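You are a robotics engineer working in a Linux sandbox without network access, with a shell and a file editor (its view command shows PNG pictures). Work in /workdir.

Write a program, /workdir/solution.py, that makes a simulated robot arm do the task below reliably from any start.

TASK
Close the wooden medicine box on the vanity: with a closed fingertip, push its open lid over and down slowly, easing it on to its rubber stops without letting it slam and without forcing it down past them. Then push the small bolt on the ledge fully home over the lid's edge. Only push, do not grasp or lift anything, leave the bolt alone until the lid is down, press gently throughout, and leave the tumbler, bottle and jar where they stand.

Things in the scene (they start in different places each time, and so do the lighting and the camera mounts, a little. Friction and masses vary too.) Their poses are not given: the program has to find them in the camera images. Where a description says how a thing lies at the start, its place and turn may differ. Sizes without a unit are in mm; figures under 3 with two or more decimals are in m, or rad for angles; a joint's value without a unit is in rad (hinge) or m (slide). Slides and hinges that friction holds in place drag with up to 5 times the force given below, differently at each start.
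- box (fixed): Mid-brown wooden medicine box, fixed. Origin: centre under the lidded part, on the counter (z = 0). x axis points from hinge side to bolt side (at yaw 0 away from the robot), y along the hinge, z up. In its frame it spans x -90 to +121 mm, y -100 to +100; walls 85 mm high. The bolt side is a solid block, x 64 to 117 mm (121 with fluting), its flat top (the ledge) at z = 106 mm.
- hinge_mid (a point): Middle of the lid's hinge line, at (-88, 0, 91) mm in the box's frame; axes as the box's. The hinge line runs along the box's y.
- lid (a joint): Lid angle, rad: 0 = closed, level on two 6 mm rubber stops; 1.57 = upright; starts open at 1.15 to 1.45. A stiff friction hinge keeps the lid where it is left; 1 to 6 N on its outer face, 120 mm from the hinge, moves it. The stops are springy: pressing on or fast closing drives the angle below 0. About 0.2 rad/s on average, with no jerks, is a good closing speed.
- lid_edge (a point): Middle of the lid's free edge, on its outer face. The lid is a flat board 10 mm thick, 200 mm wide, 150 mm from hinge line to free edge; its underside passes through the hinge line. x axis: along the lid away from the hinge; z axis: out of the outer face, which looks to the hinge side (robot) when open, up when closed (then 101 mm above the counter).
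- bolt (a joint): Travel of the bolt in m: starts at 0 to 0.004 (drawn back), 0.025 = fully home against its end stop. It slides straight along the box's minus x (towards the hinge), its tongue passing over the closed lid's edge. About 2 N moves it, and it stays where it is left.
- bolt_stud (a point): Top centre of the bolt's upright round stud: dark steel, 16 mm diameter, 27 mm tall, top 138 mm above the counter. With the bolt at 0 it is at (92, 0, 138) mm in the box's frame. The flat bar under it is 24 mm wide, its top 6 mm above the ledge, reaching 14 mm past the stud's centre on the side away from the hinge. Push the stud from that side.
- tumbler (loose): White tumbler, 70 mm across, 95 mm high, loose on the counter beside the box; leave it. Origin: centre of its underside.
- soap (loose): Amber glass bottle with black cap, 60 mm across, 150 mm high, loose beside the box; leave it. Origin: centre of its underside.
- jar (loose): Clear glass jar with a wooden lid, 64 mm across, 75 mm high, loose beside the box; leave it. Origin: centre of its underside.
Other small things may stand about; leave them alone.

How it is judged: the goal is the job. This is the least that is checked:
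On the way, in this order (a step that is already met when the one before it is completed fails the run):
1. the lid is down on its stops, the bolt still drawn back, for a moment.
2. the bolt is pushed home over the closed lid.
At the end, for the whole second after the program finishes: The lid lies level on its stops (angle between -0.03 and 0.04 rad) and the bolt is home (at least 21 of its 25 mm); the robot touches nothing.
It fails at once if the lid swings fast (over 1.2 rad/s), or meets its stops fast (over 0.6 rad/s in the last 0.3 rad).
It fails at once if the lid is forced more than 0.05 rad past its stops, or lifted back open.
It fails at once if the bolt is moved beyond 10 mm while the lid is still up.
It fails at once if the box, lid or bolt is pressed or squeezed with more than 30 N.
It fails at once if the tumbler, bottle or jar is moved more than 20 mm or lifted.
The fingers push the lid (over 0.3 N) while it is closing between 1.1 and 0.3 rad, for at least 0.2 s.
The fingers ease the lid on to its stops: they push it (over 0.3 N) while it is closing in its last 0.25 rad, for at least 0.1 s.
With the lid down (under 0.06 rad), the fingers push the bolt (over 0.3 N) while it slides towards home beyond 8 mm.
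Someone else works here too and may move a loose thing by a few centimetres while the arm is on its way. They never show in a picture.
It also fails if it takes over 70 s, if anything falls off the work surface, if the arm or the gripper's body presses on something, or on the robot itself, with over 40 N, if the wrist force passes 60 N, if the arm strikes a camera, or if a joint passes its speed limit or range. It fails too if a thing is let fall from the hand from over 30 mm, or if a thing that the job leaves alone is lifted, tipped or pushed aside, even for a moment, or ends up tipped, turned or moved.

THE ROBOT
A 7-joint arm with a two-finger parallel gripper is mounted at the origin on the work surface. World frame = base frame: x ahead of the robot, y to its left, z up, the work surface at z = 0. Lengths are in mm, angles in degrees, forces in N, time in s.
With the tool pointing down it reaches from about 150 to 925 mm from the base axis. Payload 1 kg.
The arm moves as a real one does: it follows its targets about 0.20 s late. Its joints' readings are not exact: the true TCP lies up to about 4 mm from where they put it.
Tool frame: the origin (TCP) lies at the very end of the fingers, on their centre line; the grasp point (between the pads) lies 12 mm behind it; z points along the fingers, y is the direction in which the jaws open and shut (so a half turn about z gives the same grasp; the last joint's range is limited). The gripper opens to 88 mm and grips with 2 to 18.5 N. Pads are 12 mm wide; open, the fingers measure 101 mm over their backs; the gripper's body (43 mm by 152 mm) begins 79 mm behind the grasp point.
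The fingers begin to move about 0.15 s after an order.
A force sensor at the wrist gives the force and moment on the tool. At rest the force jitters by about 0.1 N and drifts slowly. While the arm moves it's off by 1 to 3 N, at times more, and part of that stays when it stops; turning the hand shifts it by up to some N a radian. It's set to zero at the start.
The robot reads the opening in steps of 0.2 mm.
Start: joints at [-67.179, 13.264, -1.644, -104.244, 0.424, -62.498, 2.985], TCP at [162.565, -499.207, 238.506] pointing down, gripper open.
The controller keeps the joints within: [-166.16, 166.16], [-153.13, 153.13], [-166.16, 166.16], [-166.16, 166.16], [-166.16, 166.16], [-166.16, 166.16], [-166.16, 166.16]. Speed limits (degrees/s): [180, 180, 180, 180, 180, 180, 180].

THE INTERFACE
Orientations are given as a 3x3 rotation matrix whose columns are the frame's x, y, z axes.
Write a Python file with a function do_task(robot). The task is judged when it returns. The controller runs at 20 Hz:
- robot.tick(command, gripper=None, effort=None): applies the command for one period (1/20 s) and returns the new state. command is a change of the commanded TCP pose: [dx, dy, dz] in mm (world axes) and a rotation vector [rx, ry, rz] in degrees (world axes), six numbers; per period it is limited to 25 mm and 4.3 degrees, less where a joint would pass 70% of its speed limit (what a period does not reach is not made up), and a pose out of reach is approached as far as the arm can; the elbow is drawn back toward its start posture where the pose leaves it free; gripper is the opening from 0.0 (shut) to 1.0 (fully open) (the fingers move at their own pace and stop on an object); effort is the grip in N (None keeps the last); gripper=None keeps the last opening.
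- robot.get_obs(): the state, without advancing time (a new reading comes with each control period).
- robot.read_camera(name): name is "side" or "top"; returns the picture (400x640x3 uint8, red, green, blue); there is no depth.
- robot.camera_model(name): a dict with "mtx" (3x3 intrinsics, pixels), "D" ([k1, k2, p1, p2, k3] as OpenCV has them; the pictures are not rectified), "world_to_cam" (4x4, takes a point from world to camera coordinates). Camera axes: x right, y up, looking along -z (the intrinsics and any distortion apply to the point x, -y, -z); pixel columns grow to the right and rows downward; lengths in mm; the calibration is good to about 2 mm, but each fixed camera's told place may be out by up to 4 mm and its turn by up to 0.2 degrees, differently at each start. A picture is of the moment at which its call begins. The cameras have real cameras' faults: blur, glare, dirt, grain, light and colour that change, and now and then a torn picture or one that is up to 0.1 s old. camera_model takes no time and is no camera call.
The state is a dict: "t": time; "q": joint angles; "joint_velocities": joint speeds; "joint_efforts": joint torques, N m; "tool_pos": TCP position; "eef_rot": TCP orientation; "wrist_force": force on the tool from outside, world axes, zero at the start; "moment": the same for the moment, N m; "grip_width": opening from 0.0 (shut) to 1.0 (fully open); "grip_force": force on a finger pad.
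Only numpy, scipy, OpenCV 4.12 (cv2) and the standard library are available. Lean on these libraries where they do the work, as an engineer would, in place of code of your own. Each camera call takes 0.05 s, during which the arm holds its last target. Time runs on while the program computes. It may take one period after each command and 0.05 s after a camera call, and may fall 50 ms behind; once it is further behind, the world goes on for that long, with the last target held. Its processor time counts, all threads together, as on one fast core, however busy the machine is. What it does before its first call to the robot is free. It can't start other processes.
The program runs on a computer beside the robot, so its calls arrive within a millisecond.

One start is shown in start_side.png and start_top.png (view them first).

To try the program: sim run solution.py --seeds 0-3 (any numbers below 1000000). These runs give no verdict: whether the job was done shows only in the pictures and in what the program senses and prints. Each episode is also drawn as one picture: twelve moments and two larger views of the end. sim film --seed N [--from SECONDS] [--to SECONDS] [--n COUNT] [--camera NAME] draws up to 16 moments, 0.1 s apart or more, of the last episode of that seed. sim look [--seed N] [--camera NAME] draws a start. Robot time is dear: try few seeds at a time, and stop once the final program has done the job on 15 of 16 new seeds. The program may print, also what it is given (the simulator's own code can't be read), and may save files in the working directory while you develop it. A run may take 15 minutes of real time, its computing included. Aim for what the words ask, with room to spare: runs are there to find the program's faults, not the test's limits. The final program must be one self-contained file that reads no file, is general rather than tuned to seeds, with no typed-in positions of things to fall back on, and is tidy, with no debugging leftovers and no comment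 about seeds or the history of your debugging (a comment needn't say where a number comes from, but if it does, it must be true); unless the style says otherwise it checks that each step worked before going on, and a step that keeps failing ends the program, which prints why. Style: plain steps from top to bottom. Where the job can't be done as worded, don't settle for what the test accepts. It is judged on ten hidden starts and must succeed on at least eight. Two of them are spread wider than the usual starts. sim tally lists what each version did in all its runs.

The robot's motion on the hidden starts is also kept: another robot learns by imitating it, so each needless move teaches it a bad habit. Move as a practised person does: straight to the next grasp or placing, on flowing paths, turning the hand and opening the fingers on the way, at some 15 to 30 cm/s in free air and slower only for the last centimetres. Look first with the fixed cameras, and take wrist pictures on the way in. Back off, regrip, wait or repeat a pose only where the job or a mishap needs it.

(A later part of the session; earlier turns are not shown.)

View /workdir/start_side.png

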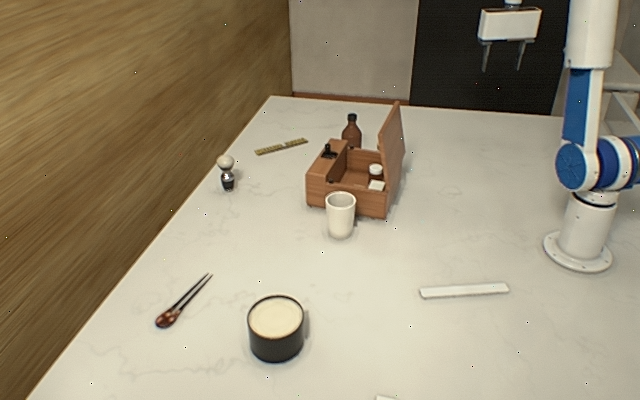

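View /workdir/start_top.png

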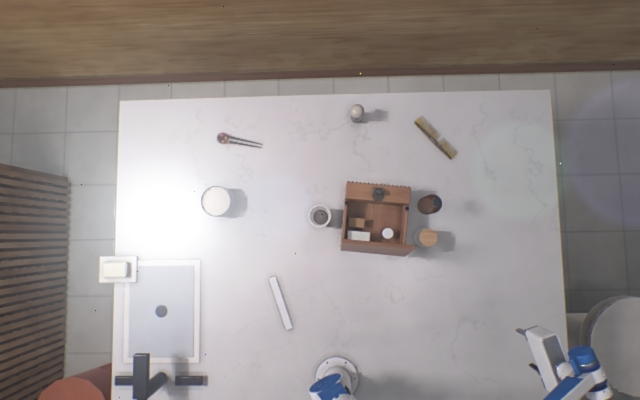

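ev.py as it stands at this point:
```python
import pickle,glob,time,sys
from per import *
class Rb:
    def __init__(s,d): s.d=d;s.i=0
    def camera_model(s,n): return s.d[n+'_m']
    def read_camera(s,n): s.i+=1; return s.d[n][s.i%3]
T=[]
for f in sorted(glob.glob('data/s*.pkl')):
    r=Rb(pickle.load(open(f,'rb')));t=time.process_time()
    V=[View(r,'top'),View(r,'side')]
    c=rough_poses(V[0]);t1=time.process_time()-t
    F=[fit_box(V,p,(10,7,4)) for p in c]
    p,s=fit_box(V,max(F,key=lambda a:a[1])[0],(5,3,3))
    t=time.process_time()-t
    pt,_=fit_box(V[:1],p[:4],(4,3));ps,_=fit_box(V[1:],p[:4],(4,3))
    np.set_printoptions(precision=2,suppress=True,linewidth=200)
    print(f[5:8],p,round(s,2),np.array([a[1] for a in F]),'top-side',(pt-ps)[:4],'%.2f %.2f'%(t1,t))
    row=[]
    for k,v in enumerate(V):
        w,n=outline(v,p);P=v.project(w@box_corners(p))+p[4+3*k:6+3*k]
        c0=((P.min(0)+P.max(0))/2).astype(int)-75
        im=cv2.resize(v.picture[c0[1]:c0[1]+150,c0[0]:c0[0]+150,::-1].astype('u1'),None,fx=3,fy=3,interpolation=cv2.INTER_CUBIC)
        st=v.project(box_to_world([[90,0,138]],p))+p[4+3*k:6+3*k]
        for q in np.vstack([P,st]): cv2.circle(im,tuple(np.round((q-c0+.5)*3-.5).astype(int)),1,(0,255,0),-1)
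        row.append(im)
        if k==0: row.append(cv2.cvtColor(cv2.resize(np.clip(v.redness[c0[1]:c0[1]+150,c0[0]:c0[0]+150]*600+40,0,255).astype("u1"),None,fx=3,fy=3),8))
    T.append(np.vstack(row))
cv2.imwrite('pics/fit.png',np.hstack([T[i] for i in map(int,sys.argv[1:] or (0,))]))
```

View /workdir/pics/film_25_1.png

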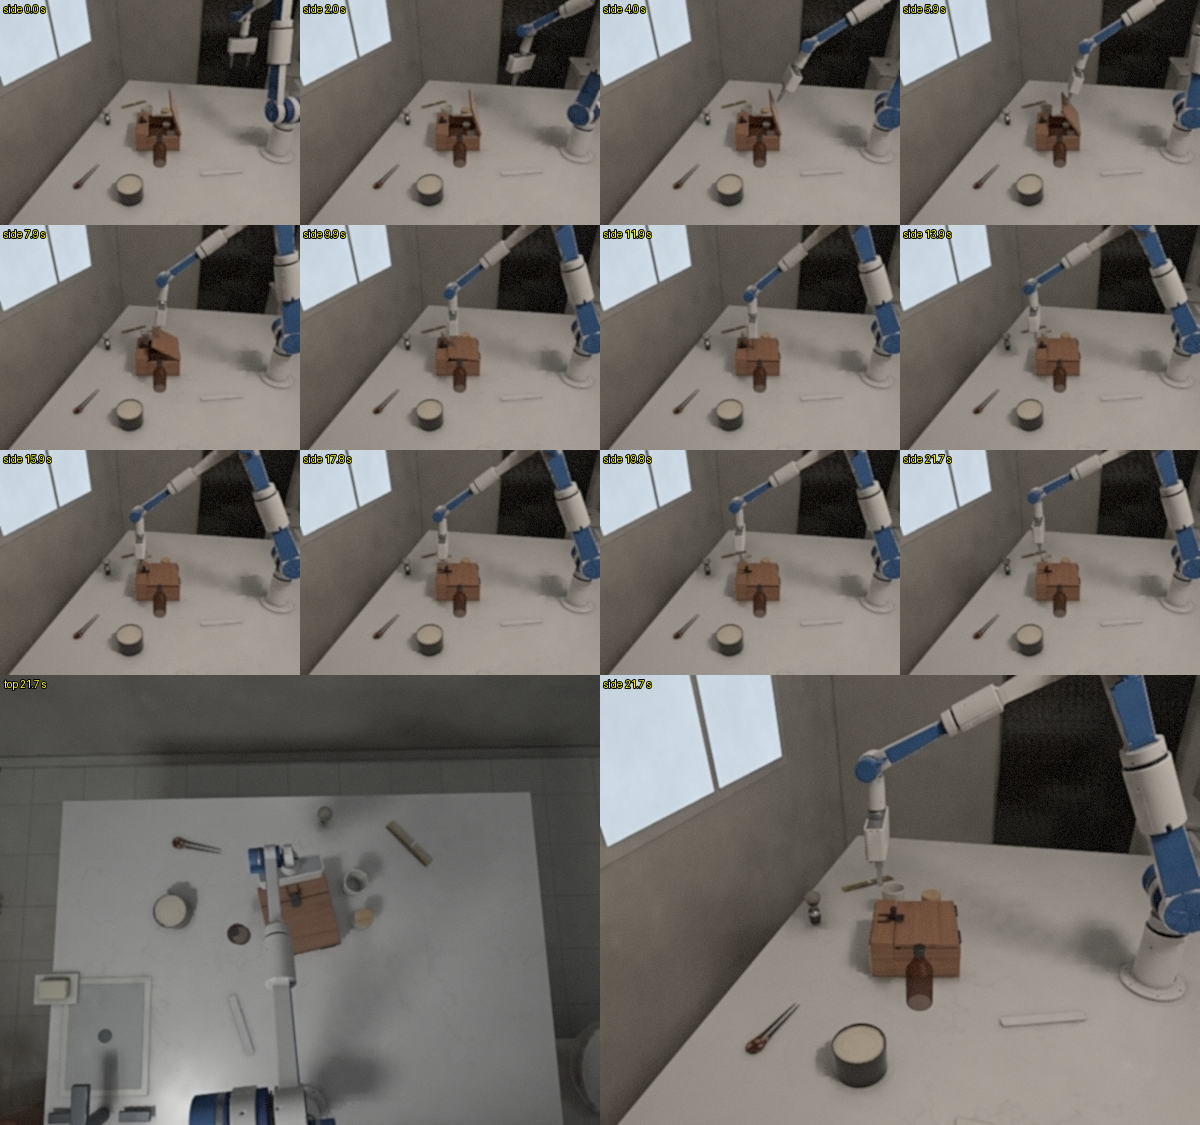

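```bash
cd /workdir; cat > solution.py <<'E'
"""Close the medicine box's lid with a closed fingertip, then push its bolt home.

The box is found by fitting its outline to both fixed cameras. All motion is planned in the
box's frame, and the lid's stops and the bolt's end stop are found by touch.
Lengths are in mm, angles in rad, forces in N.
"""
import itertools

import cv2
import numpy as np
from scipy.interpolate import BPoly
from scipy.ndimage import map_coordinates
from scipy.optimize import approx_fprime
from scipy.spatial.transform import Rotation

# The box, in its own frame.
HINGE = np.array([-88.0, 0.0, 91.0])
LID_LENGTH, LID_THICKNESS, HALF_WIDTH = 150.0, 10.0, 100.0
CLOSED_LID_Z = HINGE[2] + LID_THICKNESS
STUD_X, STUD_RADIUS, BOLT_TRAVEL = 92.0, 8.0, 25.0

# Looking.
SEARCH_X, SEARCH_Y = (150, 950), (-500, 500)  # the counter in front of the arm
MIN_MATCH = 0.6                               # share of the outline that must be seen

# Moving.
PERIOD = 0.05
FREE_SPEED, HOP_SPEED, ACCELERATION = 280.0, 160.0, 500.0
FINGER_HALF_WIDTH = 6.0
PUSH_RADIUS = 125.0                           # from the hinge to the fingertip on the lid
LID_RATE, LANDING_RATE = 0.23, 0.07           # rad/s
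BOLT_SPEED, SEATING_SPEED = 25.0, 9.0
BOLT_PUSH_HEIGHT = 22.0                       # fingertip above the closed lid
FORCE_LIMIT = 25.0
X, Y, Z = np.eye(3)


class StepFailed(Exception):
    pass


# ---------------------------------------------------------------- the box's shape

def cuboid(xs, zs):
    return np.array(list(itertools.product(xs, (-HALF_WIDTH, HALF_WIDTH), zs)), float)


WALLS = cuboid((-90, 64), (0, 85))
BLOCK = cuboid((64, 119), (0, 106))
LID = cuboid((0, LID_LENGTH), (0, LID_THICKNESS))


def yaw_matrix(yaw):
    c, s = np.cos(yaw), np.sin(yaw)
    return np.array([[c, -s, 0], [s, c, 0], [0, 0, 1]])


def lid_to_box(points, angle):
    c, s = np.cos(angle), np.sin(angle)
    return HINGE + np.asarray(points) @ np.array([[c, 0, -s], [0, 1, 0], [s, 0, c]]).T


def box_corners(pose):
    """World corners of the walls, block and lid; pose starts with (x, y, yaw, lid angle)."""
    corners = np.vstack([WALLS, BLOCK, lid_to_box(LID, pose[3])])
    return corners @ yaw_matrix(pose[2]).T + [pose[0], pose[1], 0]


# ---------------------------------------------------------------- looking

class View:
    """One camera's picture, as a map from 0 (the counter's colour) to 1 (reddish wood)."""

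    def __init__(self, robot, name):
        model = robot.camera_model(name)
        self.mtx, self.dist = np.array(model["mtx"], float), np.array(model["D"], float)
        self.extrinsic = np.diag([1.0, -1, -1]) @ np.array(model["world_to_cam"])[:3]
        # The median of three frames removes grain and a torn frame.
        a, b, c = (robot.read_camera(name) for _ in range(3))
        median = np.maximum(np.minimum(a, b), np.minimum(np.maximum(a, b), c))
        picture = cv2.GaussianBlur(median.astype(np.float32), (0, 0), 0.8) + 8
        tint = np.log(picture[..., 0] / picture[..., 1])
        counter = np.median(self.plan_view(tint, 0, 20))
        self.wood = np.clip((tint - counter) / 0.25, 0, 1)

    def project(self, points):
        p = points @ self.extrinsic[:, :3].T + self.extrinsic[:, 3]
        x, y = p[:, 0] / p[:, 2], p[:, 1] / p[:, 2]
        k1, k2, p1, p2, k3 = self.dist
        r2 = x * x + y * y
        radial = 1 + r2 * (k1 + r2 * (k2 + r2 * k3))
        u = x * radial + 2 * p1 * x * y + p2 * (r2 + 2 * x * x)
        v = y * radial + 2 * p2 * x * y + p1 * (r2 + 2 * y * y)
        return np.column_stack([u, v]) @ self.mtx[:2, :2].T + self.mtx[:2, 2]

    def plan_view(self, image, height, cell):
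        """The image resampled on a level grid over the search area; rows are x, columns y."""
        x, y = np.meshgrid(np.arange(*SEARCH_X, cell), np.arange(*SEARCH_Y, cell), indexing="ij")
        pixels = self.project(np.column_stack([x.ravel(), y.ravel(), np.full(x.size, height)]))
        return cv2.remap(image, pixels.reshape(*x.shape, 2).astype(np.float32), None,
                         cv2.INTER_LINEAR, borderMode=cv2.BORDER_REPLICATE)


def rough_poses(top):
    """Find the box's wooden square from above; its quarter turns are the candidate poses."""
    cell = 7.0
    wood = np.minimum(top.plan_view(top.wood, CLOSED_LID_Z, cell), 0.6)
    grid = np.mgrid[-20:21, -20:21] * cell
    matches = []
    for yaw in np.radians(np.arange(-45, 45, 5)):
        rim = np.abs(np.tensordot(yaw_matrix(-yaw)[:2, :2], grid, 1)).max(axis=0) - HALF_WIDTH
        inside, around = rim < 4, (rim > 8) & (rim < 34)
        template = (inside / inside.sum() - around / around.sum()).astype(np.float32)
        _, score, _, (col, row) = cv2.minMaxLoc(cv2.filter2D(wood, -1, template))
        matches.append((score, SEARCH_X[0] + row * cell, SEARCH_Y[0] + col * cell, yaw))
    _, x, y, yaw = max(matches)
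    middle = (WALLS[:, 0].min() + BLOCK[:, 0].max()) / 2
    return [np.array([x - middle * np.cos(turn), y - middle * np.sin(turn), turn, 1.3])
            for turn in (yaw, yaw + np.pi / 2, yaw - np.pi / 2)]


def outline(view, pose):
    """Points on the box's outline, as weights on its corners, and their outward normals."""
    pixels = view.project(box_corners(pose))
    corner = np.eye(len(pixels))
    weights, normals, hulls = [], [], []
    for first in range(0, len(pixels), 8):
        part = pixels[first:first + 8].astype(np.float32)
        hull = first + cv2.convexHull(part, returnPoints=False).ravel()
        sides = pixels[np.roll(hull, -1)] - pixels[hull]
        lengths = np.linalg.norm(sides, axis=1)
        outward = sides[:, ::-1] * [1, -1] / lengths[:, None]
        hulls.append((outward, np.sum(outward * pixels[hull], axis=1)))
        for a, b, length, normal in zip(hull, np.roll(hull, -1), lengths, outward):
            along = np.arange(2.5, length - 2, 2.5) / length
            weights.append(np.outer(1 - along, corner[a]) + np.outer(along, corner[b]))
            normals.append(np.tile(normal, (len(along), 1)))
    weights, normals = np.vstack(weights), np.vstack(normals)
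    # Keep the points that have no other part of the box just beyond them.
    clear = np.ones(len(weights), bool)
    for gap, (outward, limits) in itertools.product((0.05, 2.5), hulls):
        clear &= ((weights @ pixels + gap * normals) @ outward.T - limits).max(axis=1) > 0
    return weights[clear], normals[clear]


def find_edges(view, points, normals, reach):
    """Offset in pixels along each normal of the steepest fall from wood to counter, and its size."""
    steps = np.arange(-reach - 1, reach + 1.01, 0.5)
    samples = points[:, None] + steps[:, None] * normals[:, None]
    profile = map_coordinates(view.wood, [samples[..., 1], samples[..., 0]], order=1, mode="nearest")
    fall = profile[:, :-4] - profile[:, 4:]
    peak = np.clip(fall.argmax(axis=1), 1, fall.shape[1] - 2)
    before, size, after = (fall[np.arange(len(fall)), peak + k] for k in (-1, 0, 1))
    fraction = np.clip(0.5 * (after - before) / np.maximum(2 * size - before - after, 1e-6), -1, 1)
    return steps[peak + 2] + 0.5 * fraction, size


def fit_box(views, params, reaches):
    """Fit the outline to the views; returns the parameters and the share of it that matches.

    After the pose come three small terms per view, in pixels: a shift for the camera's
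    mounting error, and a shrinkage for the bright counter bleeding over the box's edges.
    """
    params = np.pad(params, (0, 4 + 3 * len(views) - len(params)))
    for reach in reaches:
        slopes, edges = [], []
        for k, view in enumerate(views):
            weights, normals = outline(view, params)

            def predict(p):
                du, dv, shrink = p[4 + 3 * k:7 + 3 * k]
                return view.project(weights @ box_corners(p)) + [du, dv] - (0.8 + shrink) * normals

            slopes.append(approx_fprime(params, lambda p: np.sum(predict(p) * normals, axis=1), 1e-4))
            edges.append(find_edges(view, predict(params), normals, reach))
        slopes, (offsets, sizes) = np.vstack(slopes), np.hstack(edges)
        seen = sizes > 0.06
        prior = np.eye(len(params))[4:] * np.tile([1.5, 1.5, 0.3 * reach ** 2], len(views))[:, None]
        misfit = offsets
        for _ in range(6):
            trust = seen / np.hypot(1, misfit / (0.2 * reach))
            step = np.linalg.lstsq(np.vstack([slopes * trust[:, None], prior]),
                                   np.concatenate([offsets * trust, -prior @ params]), rcond=None)[0]
            misfit = offsets - slopes @ step
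        params = params + step
    return params, np.mean(seen & (np.abs(misfit) < 1))


def find_box(robot):
    """The box's (x, y, yaw, lid angle)."""
    for _ in range(3):
        views = [View(robot, "top"), View(robot, "side")]
        fits = [fit_box(views, pose, (10, 7, 4)) for pose in rough_poses(views[0])]
        params, match = fit_box(views, max(fits, key=lambda fit: fit[1])[0], (3, 2, 2))
        if match > MIN_MATCH and 0.9 < params[3] < 1.7:
            return params[:4]
    raise StepFailed(f"no open box found in the pictures (outline match {match:.0%})")


# ---------------------------------------------------------------- moving

class Hand:
    """The closed fingertip in the box's frame.

    A waypoint is (x, y, z, turn, lean): turn is about the vertical, with the jaws along the
    hinge at 0, and lean swings the fingers from straight down towards the bolt side.
    """

    def __init__(self, robot, pose):
        self.robot = robot
        self.origin, self.yaw = np.array([pose[0], pose[1], 0]), pose[2]
        self.axes = yaw_matrix(self.yaw)
        self.targets, self.places, self.forces = [], [], []
        self.zero = np.zeros(3)
        obs = robot.get_obs()
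        self.rotation = Rotation.from_matrix(obs["eef_rot"])
        heading, pitch, _ = self.rotation.as_euler("ZYX")
        place = (obs["tool_pos"] - self.origin) @ self.axes
        self.waypoint = np.array([*place, heading - self.yaw, -pitch])

    def step(self, waypoint):
        rotation = Rotation.from_euler("ZYX", [self.yaw + waypoint[3], -waypoint[4], np.pi])
        shift = self.axes @ (waypoint - self.waypoint)[:3]
        turn = (rotation * self.rotation.inv()).as_rotvec(degrees=True)
        obs = self.robot.tick(np.concatenate([shift, turn]), gripper=0.0)
        self.waypoint, self.rotation = waypoint, rotation
        self.targets.append(waypoint[:3])
        self.places.append((obs["tool_pos"] - self.origin) @ self.axes)
        self.forces.append(obs["wrist_force"] @ self.axes)

    def tare(self):
        """Take the wrist's recent readings, made in free air, as no force."""
        self.zero = np.median(self.forces[-5:], axis=0)

    def follow(self, waypoints, until=lambda: False):
        """Take one waypoint per period under a force limit; True if `until` ended the move."""
        for waypoint in waypoints:
            self.step(waypoint)
            force = np.linalg.norm(self.forces[-1] - self.zero)
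            if force > FORCE_LIMIT:
                raise StepFailed(f"the hand met {force:.0f} N at {self.places[-1].round()} on the box")
            if until():
                return True
        return False

    def blocked(self, direction):
        """Whether the fingertip, moving along `direction`, has just run into a stop."""
        resistance = -np.array(self.forces[-16:]) @ direction
        rise = resistance[-1] - np.median(resistance)
        asked = (self.targets[-1] - self.targets[-4]) @ direction
        made = (self.places[-1] - self.places[-4]) @ direction
        return rise > 7 or (rise > 2.5 and made < 0.5 * asked)


def curve(*controls):
    """A Bezier curve as densely spaced waypoints."""
    return BPoly(np.array(controls)[:, None], [0, 1])(np.linspace(0, 1, 200))


def paced(path, speed, first=0.0, last=0.0):
    """Resample a path to one waypoint per period, keeping to the speeds and to ACCELERATION."""
    distance = np.append(0, np.cumsum(np.linalg.norm(np.diff(path[:, :3], axis=0), axis=1)))
    caps = np.ones(len(path)) * speed
    caps[0], caps[-1] = first, last
    reachable = caps ** 2 + 2 * ACCELERATION * np.abs(distance[:, None] - distance)
    speeds = np.sqrt(reachable.min(axis=1))
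    times = np.append(0, np.cumsum(2 * np.diff(distance) / (speeds[:-1] + speeds[1:])))
    ticks = np.linspace(0, times[-1], max(round(times[-1] / PERIOD), 1) + 1)[1:]
    return np.column_stack([np.interp(ticks, times, column) for column in path.T])


def upright(x, y, z):
    """A waypoint with the fingers straight down; added to a waypoint, a plain shift."""
    return np.array([x, y, z, 0.0, 0.0])


def on_lid(angle):
    """The waypoint at which the fingertip's leading edge touches the lid's outer face."""
    lean = 0.35 * max(angle - 0.25, 0)
    standoff = LID_THICKNESS + FINGER_HALF_WIDTH * np.sin(angle - lean)
    return np.array([*lid_to_box([PUSH_RADIUS, 0, standoff], angle), 0, lean])


# ---------------------------------------------------------------- the steps

def reach_behind_lid(hand, angle):
    """Sweep round to the lid's outer side and join its arc at `angle`, at the closing speed."""
    end = on_lid(angle)
    lead_in = end + 70 * upright(-np.sin(angle), 0, np.cos(angle))
    halfway = (hand.waypoint + end) / 2
    halfway[0] = min(halfway[0], lead_in[0])
    path = curve(hand.waypoint, halfway, lead_in, end)
    speed = np.interp(np.linalg.norm(path - end, axis=1), [0, 110], [LID_RATE * PUSH_RADIUS, FREE_SPEED])
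    hand.follow(paced(path, speed, last=speed[-1]))
    hand.tare()


def close_lid(hand, angle):
    """Push the lid along its arc until its stops are felt; returns the fingertip's height there."""
    angles = np.linspace(angle, -0.09, 200)
    speed = PUSH_RADIUS * np.interp(angles, [0.02, 0.2], [LANDING_RATE, LID_RATE])
    arc = paced(np.array([on_lid(a) for a in angles]), speed, speed[0], speed[-1])
    if not hand.follow(arc, until=lambda: hand.places[-1][2] < CLOSED_LID_Z + 7 and hand.blocked(-Z)):
        raise StepFailed("the lid's stops were not felt where the closed lid should lie")
    return hand.places[-1][2]


def hop_behind_stud(hand, y, z):
    """Arch over the stud and come down on its far side, already heading for it."""
    x = STUD_X + STUD_RADIUS + FINGER_HALF_WIDTH + 11
    start = hand.waypoint
    path = curve(start, upright(start[0], start[1], z + 55), upright(x + 5, y, z + 70),
                 upright(x + 18, y, z), upright(x, y, z))
    speed = np.interp(np.linalg.norm(path - path[-1], axis=1), [0, 45], [BOLT_SPEED, HOP_SPEED])
    hand.follow(paced(path, speed, last=BOLT_SPEED))
    hand.tare()


def push_stud(hand):
    """Push towards the hinge until the end stop is felt.

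    Returns whether it was, the fingertip's x when it first met the stud, and the side (+1 or -1
    along y) on which the stud seemed to lie.
    """
    home = STUD_X - BOLT_TRAVEL + STUD_RADIUS + FINGER_HALF_WIDTH
    path = np.linspace(hand.waypoint, upright(home - 16, *hand.waypoint[1:3]), 200)
    speed = np.interp(path[:, 0], [home + 3, home + 14], [SEATING_SPEED, BOLT_SPEED])
    begun = len(hand.places)
    seated = hand.follow(paced(path, speed, speed[0], speed[-1]),
                         until=lambda: hand.places[-1][0] < home + 10 and hand.blocked(-X))
    forces = np.array(hand.forces[begun:]) - hand.zero
    touch = hand.places[begun + np.argmax(forces[:, 0] > 1.2)][0]
    return seated, touch, -np.copysign(1, forces[:, 1].sum())


def shoot_bolt(hand, lid_height):
    """Push the bolt home, aiming to either side if the fingertip slips past the stud."""
    z = lid_height + BOLT_PUSH_HEIGHT
    hop_behind_stud(hand, 0, z)
    seated, touch, side = push_stud(hand)
    for y in (10 * side, -10 * side):
        if seated:
            break
        print("The fingertip missed the bolt's stud; aiming to one side.")
        hop_behind_stud(hand, y, z)
        seated, _, _ = push_stud(hand)
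    if not seated:
        raise StepFailed("the bolt's end stop was not felt in three pushes")
    travel = touch - hand.places[-1][0]
    if travel < 0.7 * BOLT_TRAVEL:
        raise StepFailed(f"the bolt stopped after only {travel:.0f} mm")
    return travel


def withdraw(hand, back):
    """Ease off by `back` along the box's x and rise clear."""
    start = hand.waypoint
    path = curve(start, start + upright(back, 0, 1), start + upright(back, 0, 10), start + upright(back, 0, 65))
    for waypoint in paced(path, HOP_SPEED):
        hand.step(waypoint)


def do_task(robot):
    hand = None
    try:
        pose = find_box(robot)
        hand = Hand(robot, pose)
        entry_angle = pose[3] + 0.12
        reach_behind_lid(hand, entry_angle)
        lid_height = close_lid(hand, entry_angle)
        travel = shoot_bolt(hand, lid_height)
        withdraw(hand, back=20)
        print(f"Done: lid down at a height of {lid_height:.0f} mm, bolt pushed {travel:.0f} mm to its stop.")
    except StepFailed as reason:
        print(f"Stopped: {reason}.")
        if hand is not None:
            withdraw(hand, back=0)
E
sed -i 's/^X, Y, Z = np.eye(3)/X, _, Z = np.eye(3)/' solution.py
cat > mk.sh <<'E'
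cp solution.py dev.py; cat >> dev.py <<'F'

import pickle
_do=do_task; _H=Hand; _fb=find_box; S={}
class Hand(_H):
    def __init__(s,r,p): super().__init__(r,p); S['h']=s
def find_box(r):
    p=_fb(r); p[:2]+=ERR*yaw_matrix(p[2])[:2,1]; S['p']=p; print('pose',p.round(2)); return p
def do_task(robot):
    _do(robot); h=S['h']
    for _ in range(6): robot.tick(np.zeros(6))
    pickle.dump((S['p'],np.array(h.targets),np.array(h.places),np.array(h.forces),robot.read_camera('side'),robot.camera_model('side')),open('data/run_%d_%d.pkl'%tuple(S['p'][:2]),'wb'))
F
echo "ERR=${1:-0}" >> dev.py
E
cat > ev4.py <<'E'
import pickle,glob,time
from solution import *
import solution
class Rb:
    def __init__(s,d): s.d=d;s.i=0
    def camera_model(s,n): return s.d[n+'_m']
    def read_camera(s,n): s.i+=1; return s.d[n][s.i%3]
np.set_printoptions(precision=2,suppress=True,linewidth=200)
for f in sorted(glob.glob('data/s*.pkl')):
    r=Rb(pickle.load(open(f,'rb')));V=[View(r,'top'),View(r,'side')]
    F=[fit_box(V,p,(10,7,4)) for p in rough_poses(V[0])]
    p,s=fit_box(V,max(F,key=lambda a:a[1])[0],(3,2,2))
    print(f[5:-4],p,round(s,2),np.array([a[1] for a in F]))
E
python3 ev4.py; sh mk.sh; sim run dev.py --seeds 0,3,9
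```

```text
s00 [ 532.14 -154.68   -0.8     1.2     0.1    -0.93   -0.35    0.76    0.53    0.24] 0.95 [0.96 0.49 0.46]
s01 [538.95   2.99   0.2    1.23  -0.81   0.25  -0.13  -0.    -0.96   0.18] 0.91 [0.89 0.39 0.38]
s02 [ 506.21 -111.43   -0.52    1.28    0.5     0.19   -0.27   -0.24    0.83    0.51] 0.88 [0.9  0.48 0.43]
s03 [ 466.55 -179.08    0.18    1.46   -0.32   -0.33    0.12    0.39   -0.44    0.11] 0.8 [0.87 0.26 0.31]
s04 [579.85  47.37   0.18   1.25   0.45   0.71  -0.12  -0.5    0.42   0.2 ] 0.89 [0.87 0.33 0.39]
s05 [539.2  133.22  -0.21   1.4   -0.26   0.05  -0.16   0.08  -0.07   0.68] 0.9 [0.89 0.47 0.45]
s06 [620.14 -51.     0.     1.38  -0.38   0.12  -0.36   0.11  -0.4    0.34] 0.9 [0.9  0.44 0.41]
s07 [570.17 196.53  -0.2    1.29  -0.19   0.34   0.36  -0.22  -0.11   0.73] 0.88 [0.9  0.38 0.32]
s08 [550.87 122.39   0.56   1.4   -0.78  -0.28  -0.34   0.29  -0.5    0.34] 0.89 [0.9  0.31 0.34]
s09 [628.58  64.12   0.76   1.43   0.81  -0.59  -0.15   0.11   1.45   0.42] 0.94 [0.93 0.41 0.42]
s10 [508.04  52.23   0.     1.42   0.48  -0.29  -0.62   0.15   0.79   0.13] 0.89 [0.91 0.29 0.38]
s11 [513.41 -36.17  -0.28   1.33  -0.17   1.27  -0.25  -0.87  -0.44   0.56] 0.85 [0.86 0.32 0.35]
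s12 [615.11  68.99  -0.48   1.27  -0.26   0.53  -0.23  -0.25  -0.42   0.94] 0.91 [0.9  0.45 0.48]
s13 [553.46   8.69  -0.03   1.26  -0.37  -0.8   -0.02   0.77  -0.02   0.43] 0.83 [0.83 0.34 0.4 ]
s14 [ 596.38 -128.76   -0.24    1.27   -0.39    0.56   -0.19   -0.31   -0.8     1.04] 0.88 [0.89 0.48 0.44]
s15 [548.3  171.69  -0.22   1.14  -0.26  -0.9    0.06   0.62   0.21   0.78] 0.8 [0.82 0.41 0.33]
s16 [510.82 -72.99   0.16   1.44  -0.11   1.03  -0.5   -0.76  -0.37  -0.28] 0.83 [0.71 0.4  0.35]
s17 [541.73 -50.97  -0.1    1.39  -1.04   0.62  -0.31  -0.24  -1.54   0.53] 0.91 [0.91 0.47 0.52]
s18 [564.12  80.15  -0.5    1.43   0.21  -0.11  -0.2    0.1    0.49   0.81] 0.95 [0.84 0.56 0.51]
s19 [571.92 188.76  -0.47   1.36  -1.55  -0.14   0.08   0.3   -1.27   0.88] 0.88 [0.88 0.49 0.5 ]
s20 [558.24   4.58  -0.25   1.16  -0.4    0.5   -0.12  -0.23  -0.6    0.63] 0.89 [0.89 0.43 0.4 ]
s21 [509.34  10.42  -0.15   1.35  -0.23  -1.25  -0.48   1.08   0.23   0.66] 0.86 [0.84 0.36 0.35]
s22 [567.85 -88.66   0.34   1.19  -0.2   -0.15  -0.17   0.2   -0.01  -0.07] 0.9 [0.88 0.37 0.36]
s23 [575.18  85.58  -0.52   1.24   0.12  -0.11   0.07   0.15   0.29   0.93] 0.96 [0.92 0.51 0.48]
seed 0: ran (16.5 s)
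  peaks (forces smoothed over 0.04 s; joint_speed as a share of its limit): {'wrist_N': 15.41, 'joint_speed': 0.24}
  printed:
    pose [ 532.16 -154.69   -0.8     1.2 ]
    Done: lid down at a height of 102 mm, bolt pushed 22 mm to its stop.
seed 3: ran (16.8 s)
  peaks (forces smoothed over 0.04 s; joint_speed as a share of its limit): {'wrist_N': 18.24, 'joint_speed': 0.42}
  printed:
    pose [ 4.6653e+02 -1.7922e+02  1.8000e-01  1.4600e+00]
    Done: lid down at a height of 102 mm, bolt pushed 24 mm to its stop.
seed 9: ran (18.1 s)
  peaks (forces smoothed over 0.04 s; joint_speed as a share of its limit): {'wrist_N': 15.34, 'joint_speed': 0.24}
  printed:
    pose [628.47  64.23   0.75   1.43]
    Done: lid down at a height of 102 mm, bolt pushed 22 mm to its stop.
seed 0 drawn, picture: /workdir/pics/film_28_0.png
seed 3 drawn, picture: /workdir/pics/film_28_3.png
seed 9 drawn, picture: /workdir/pics/film_28_9.png
3 run
```

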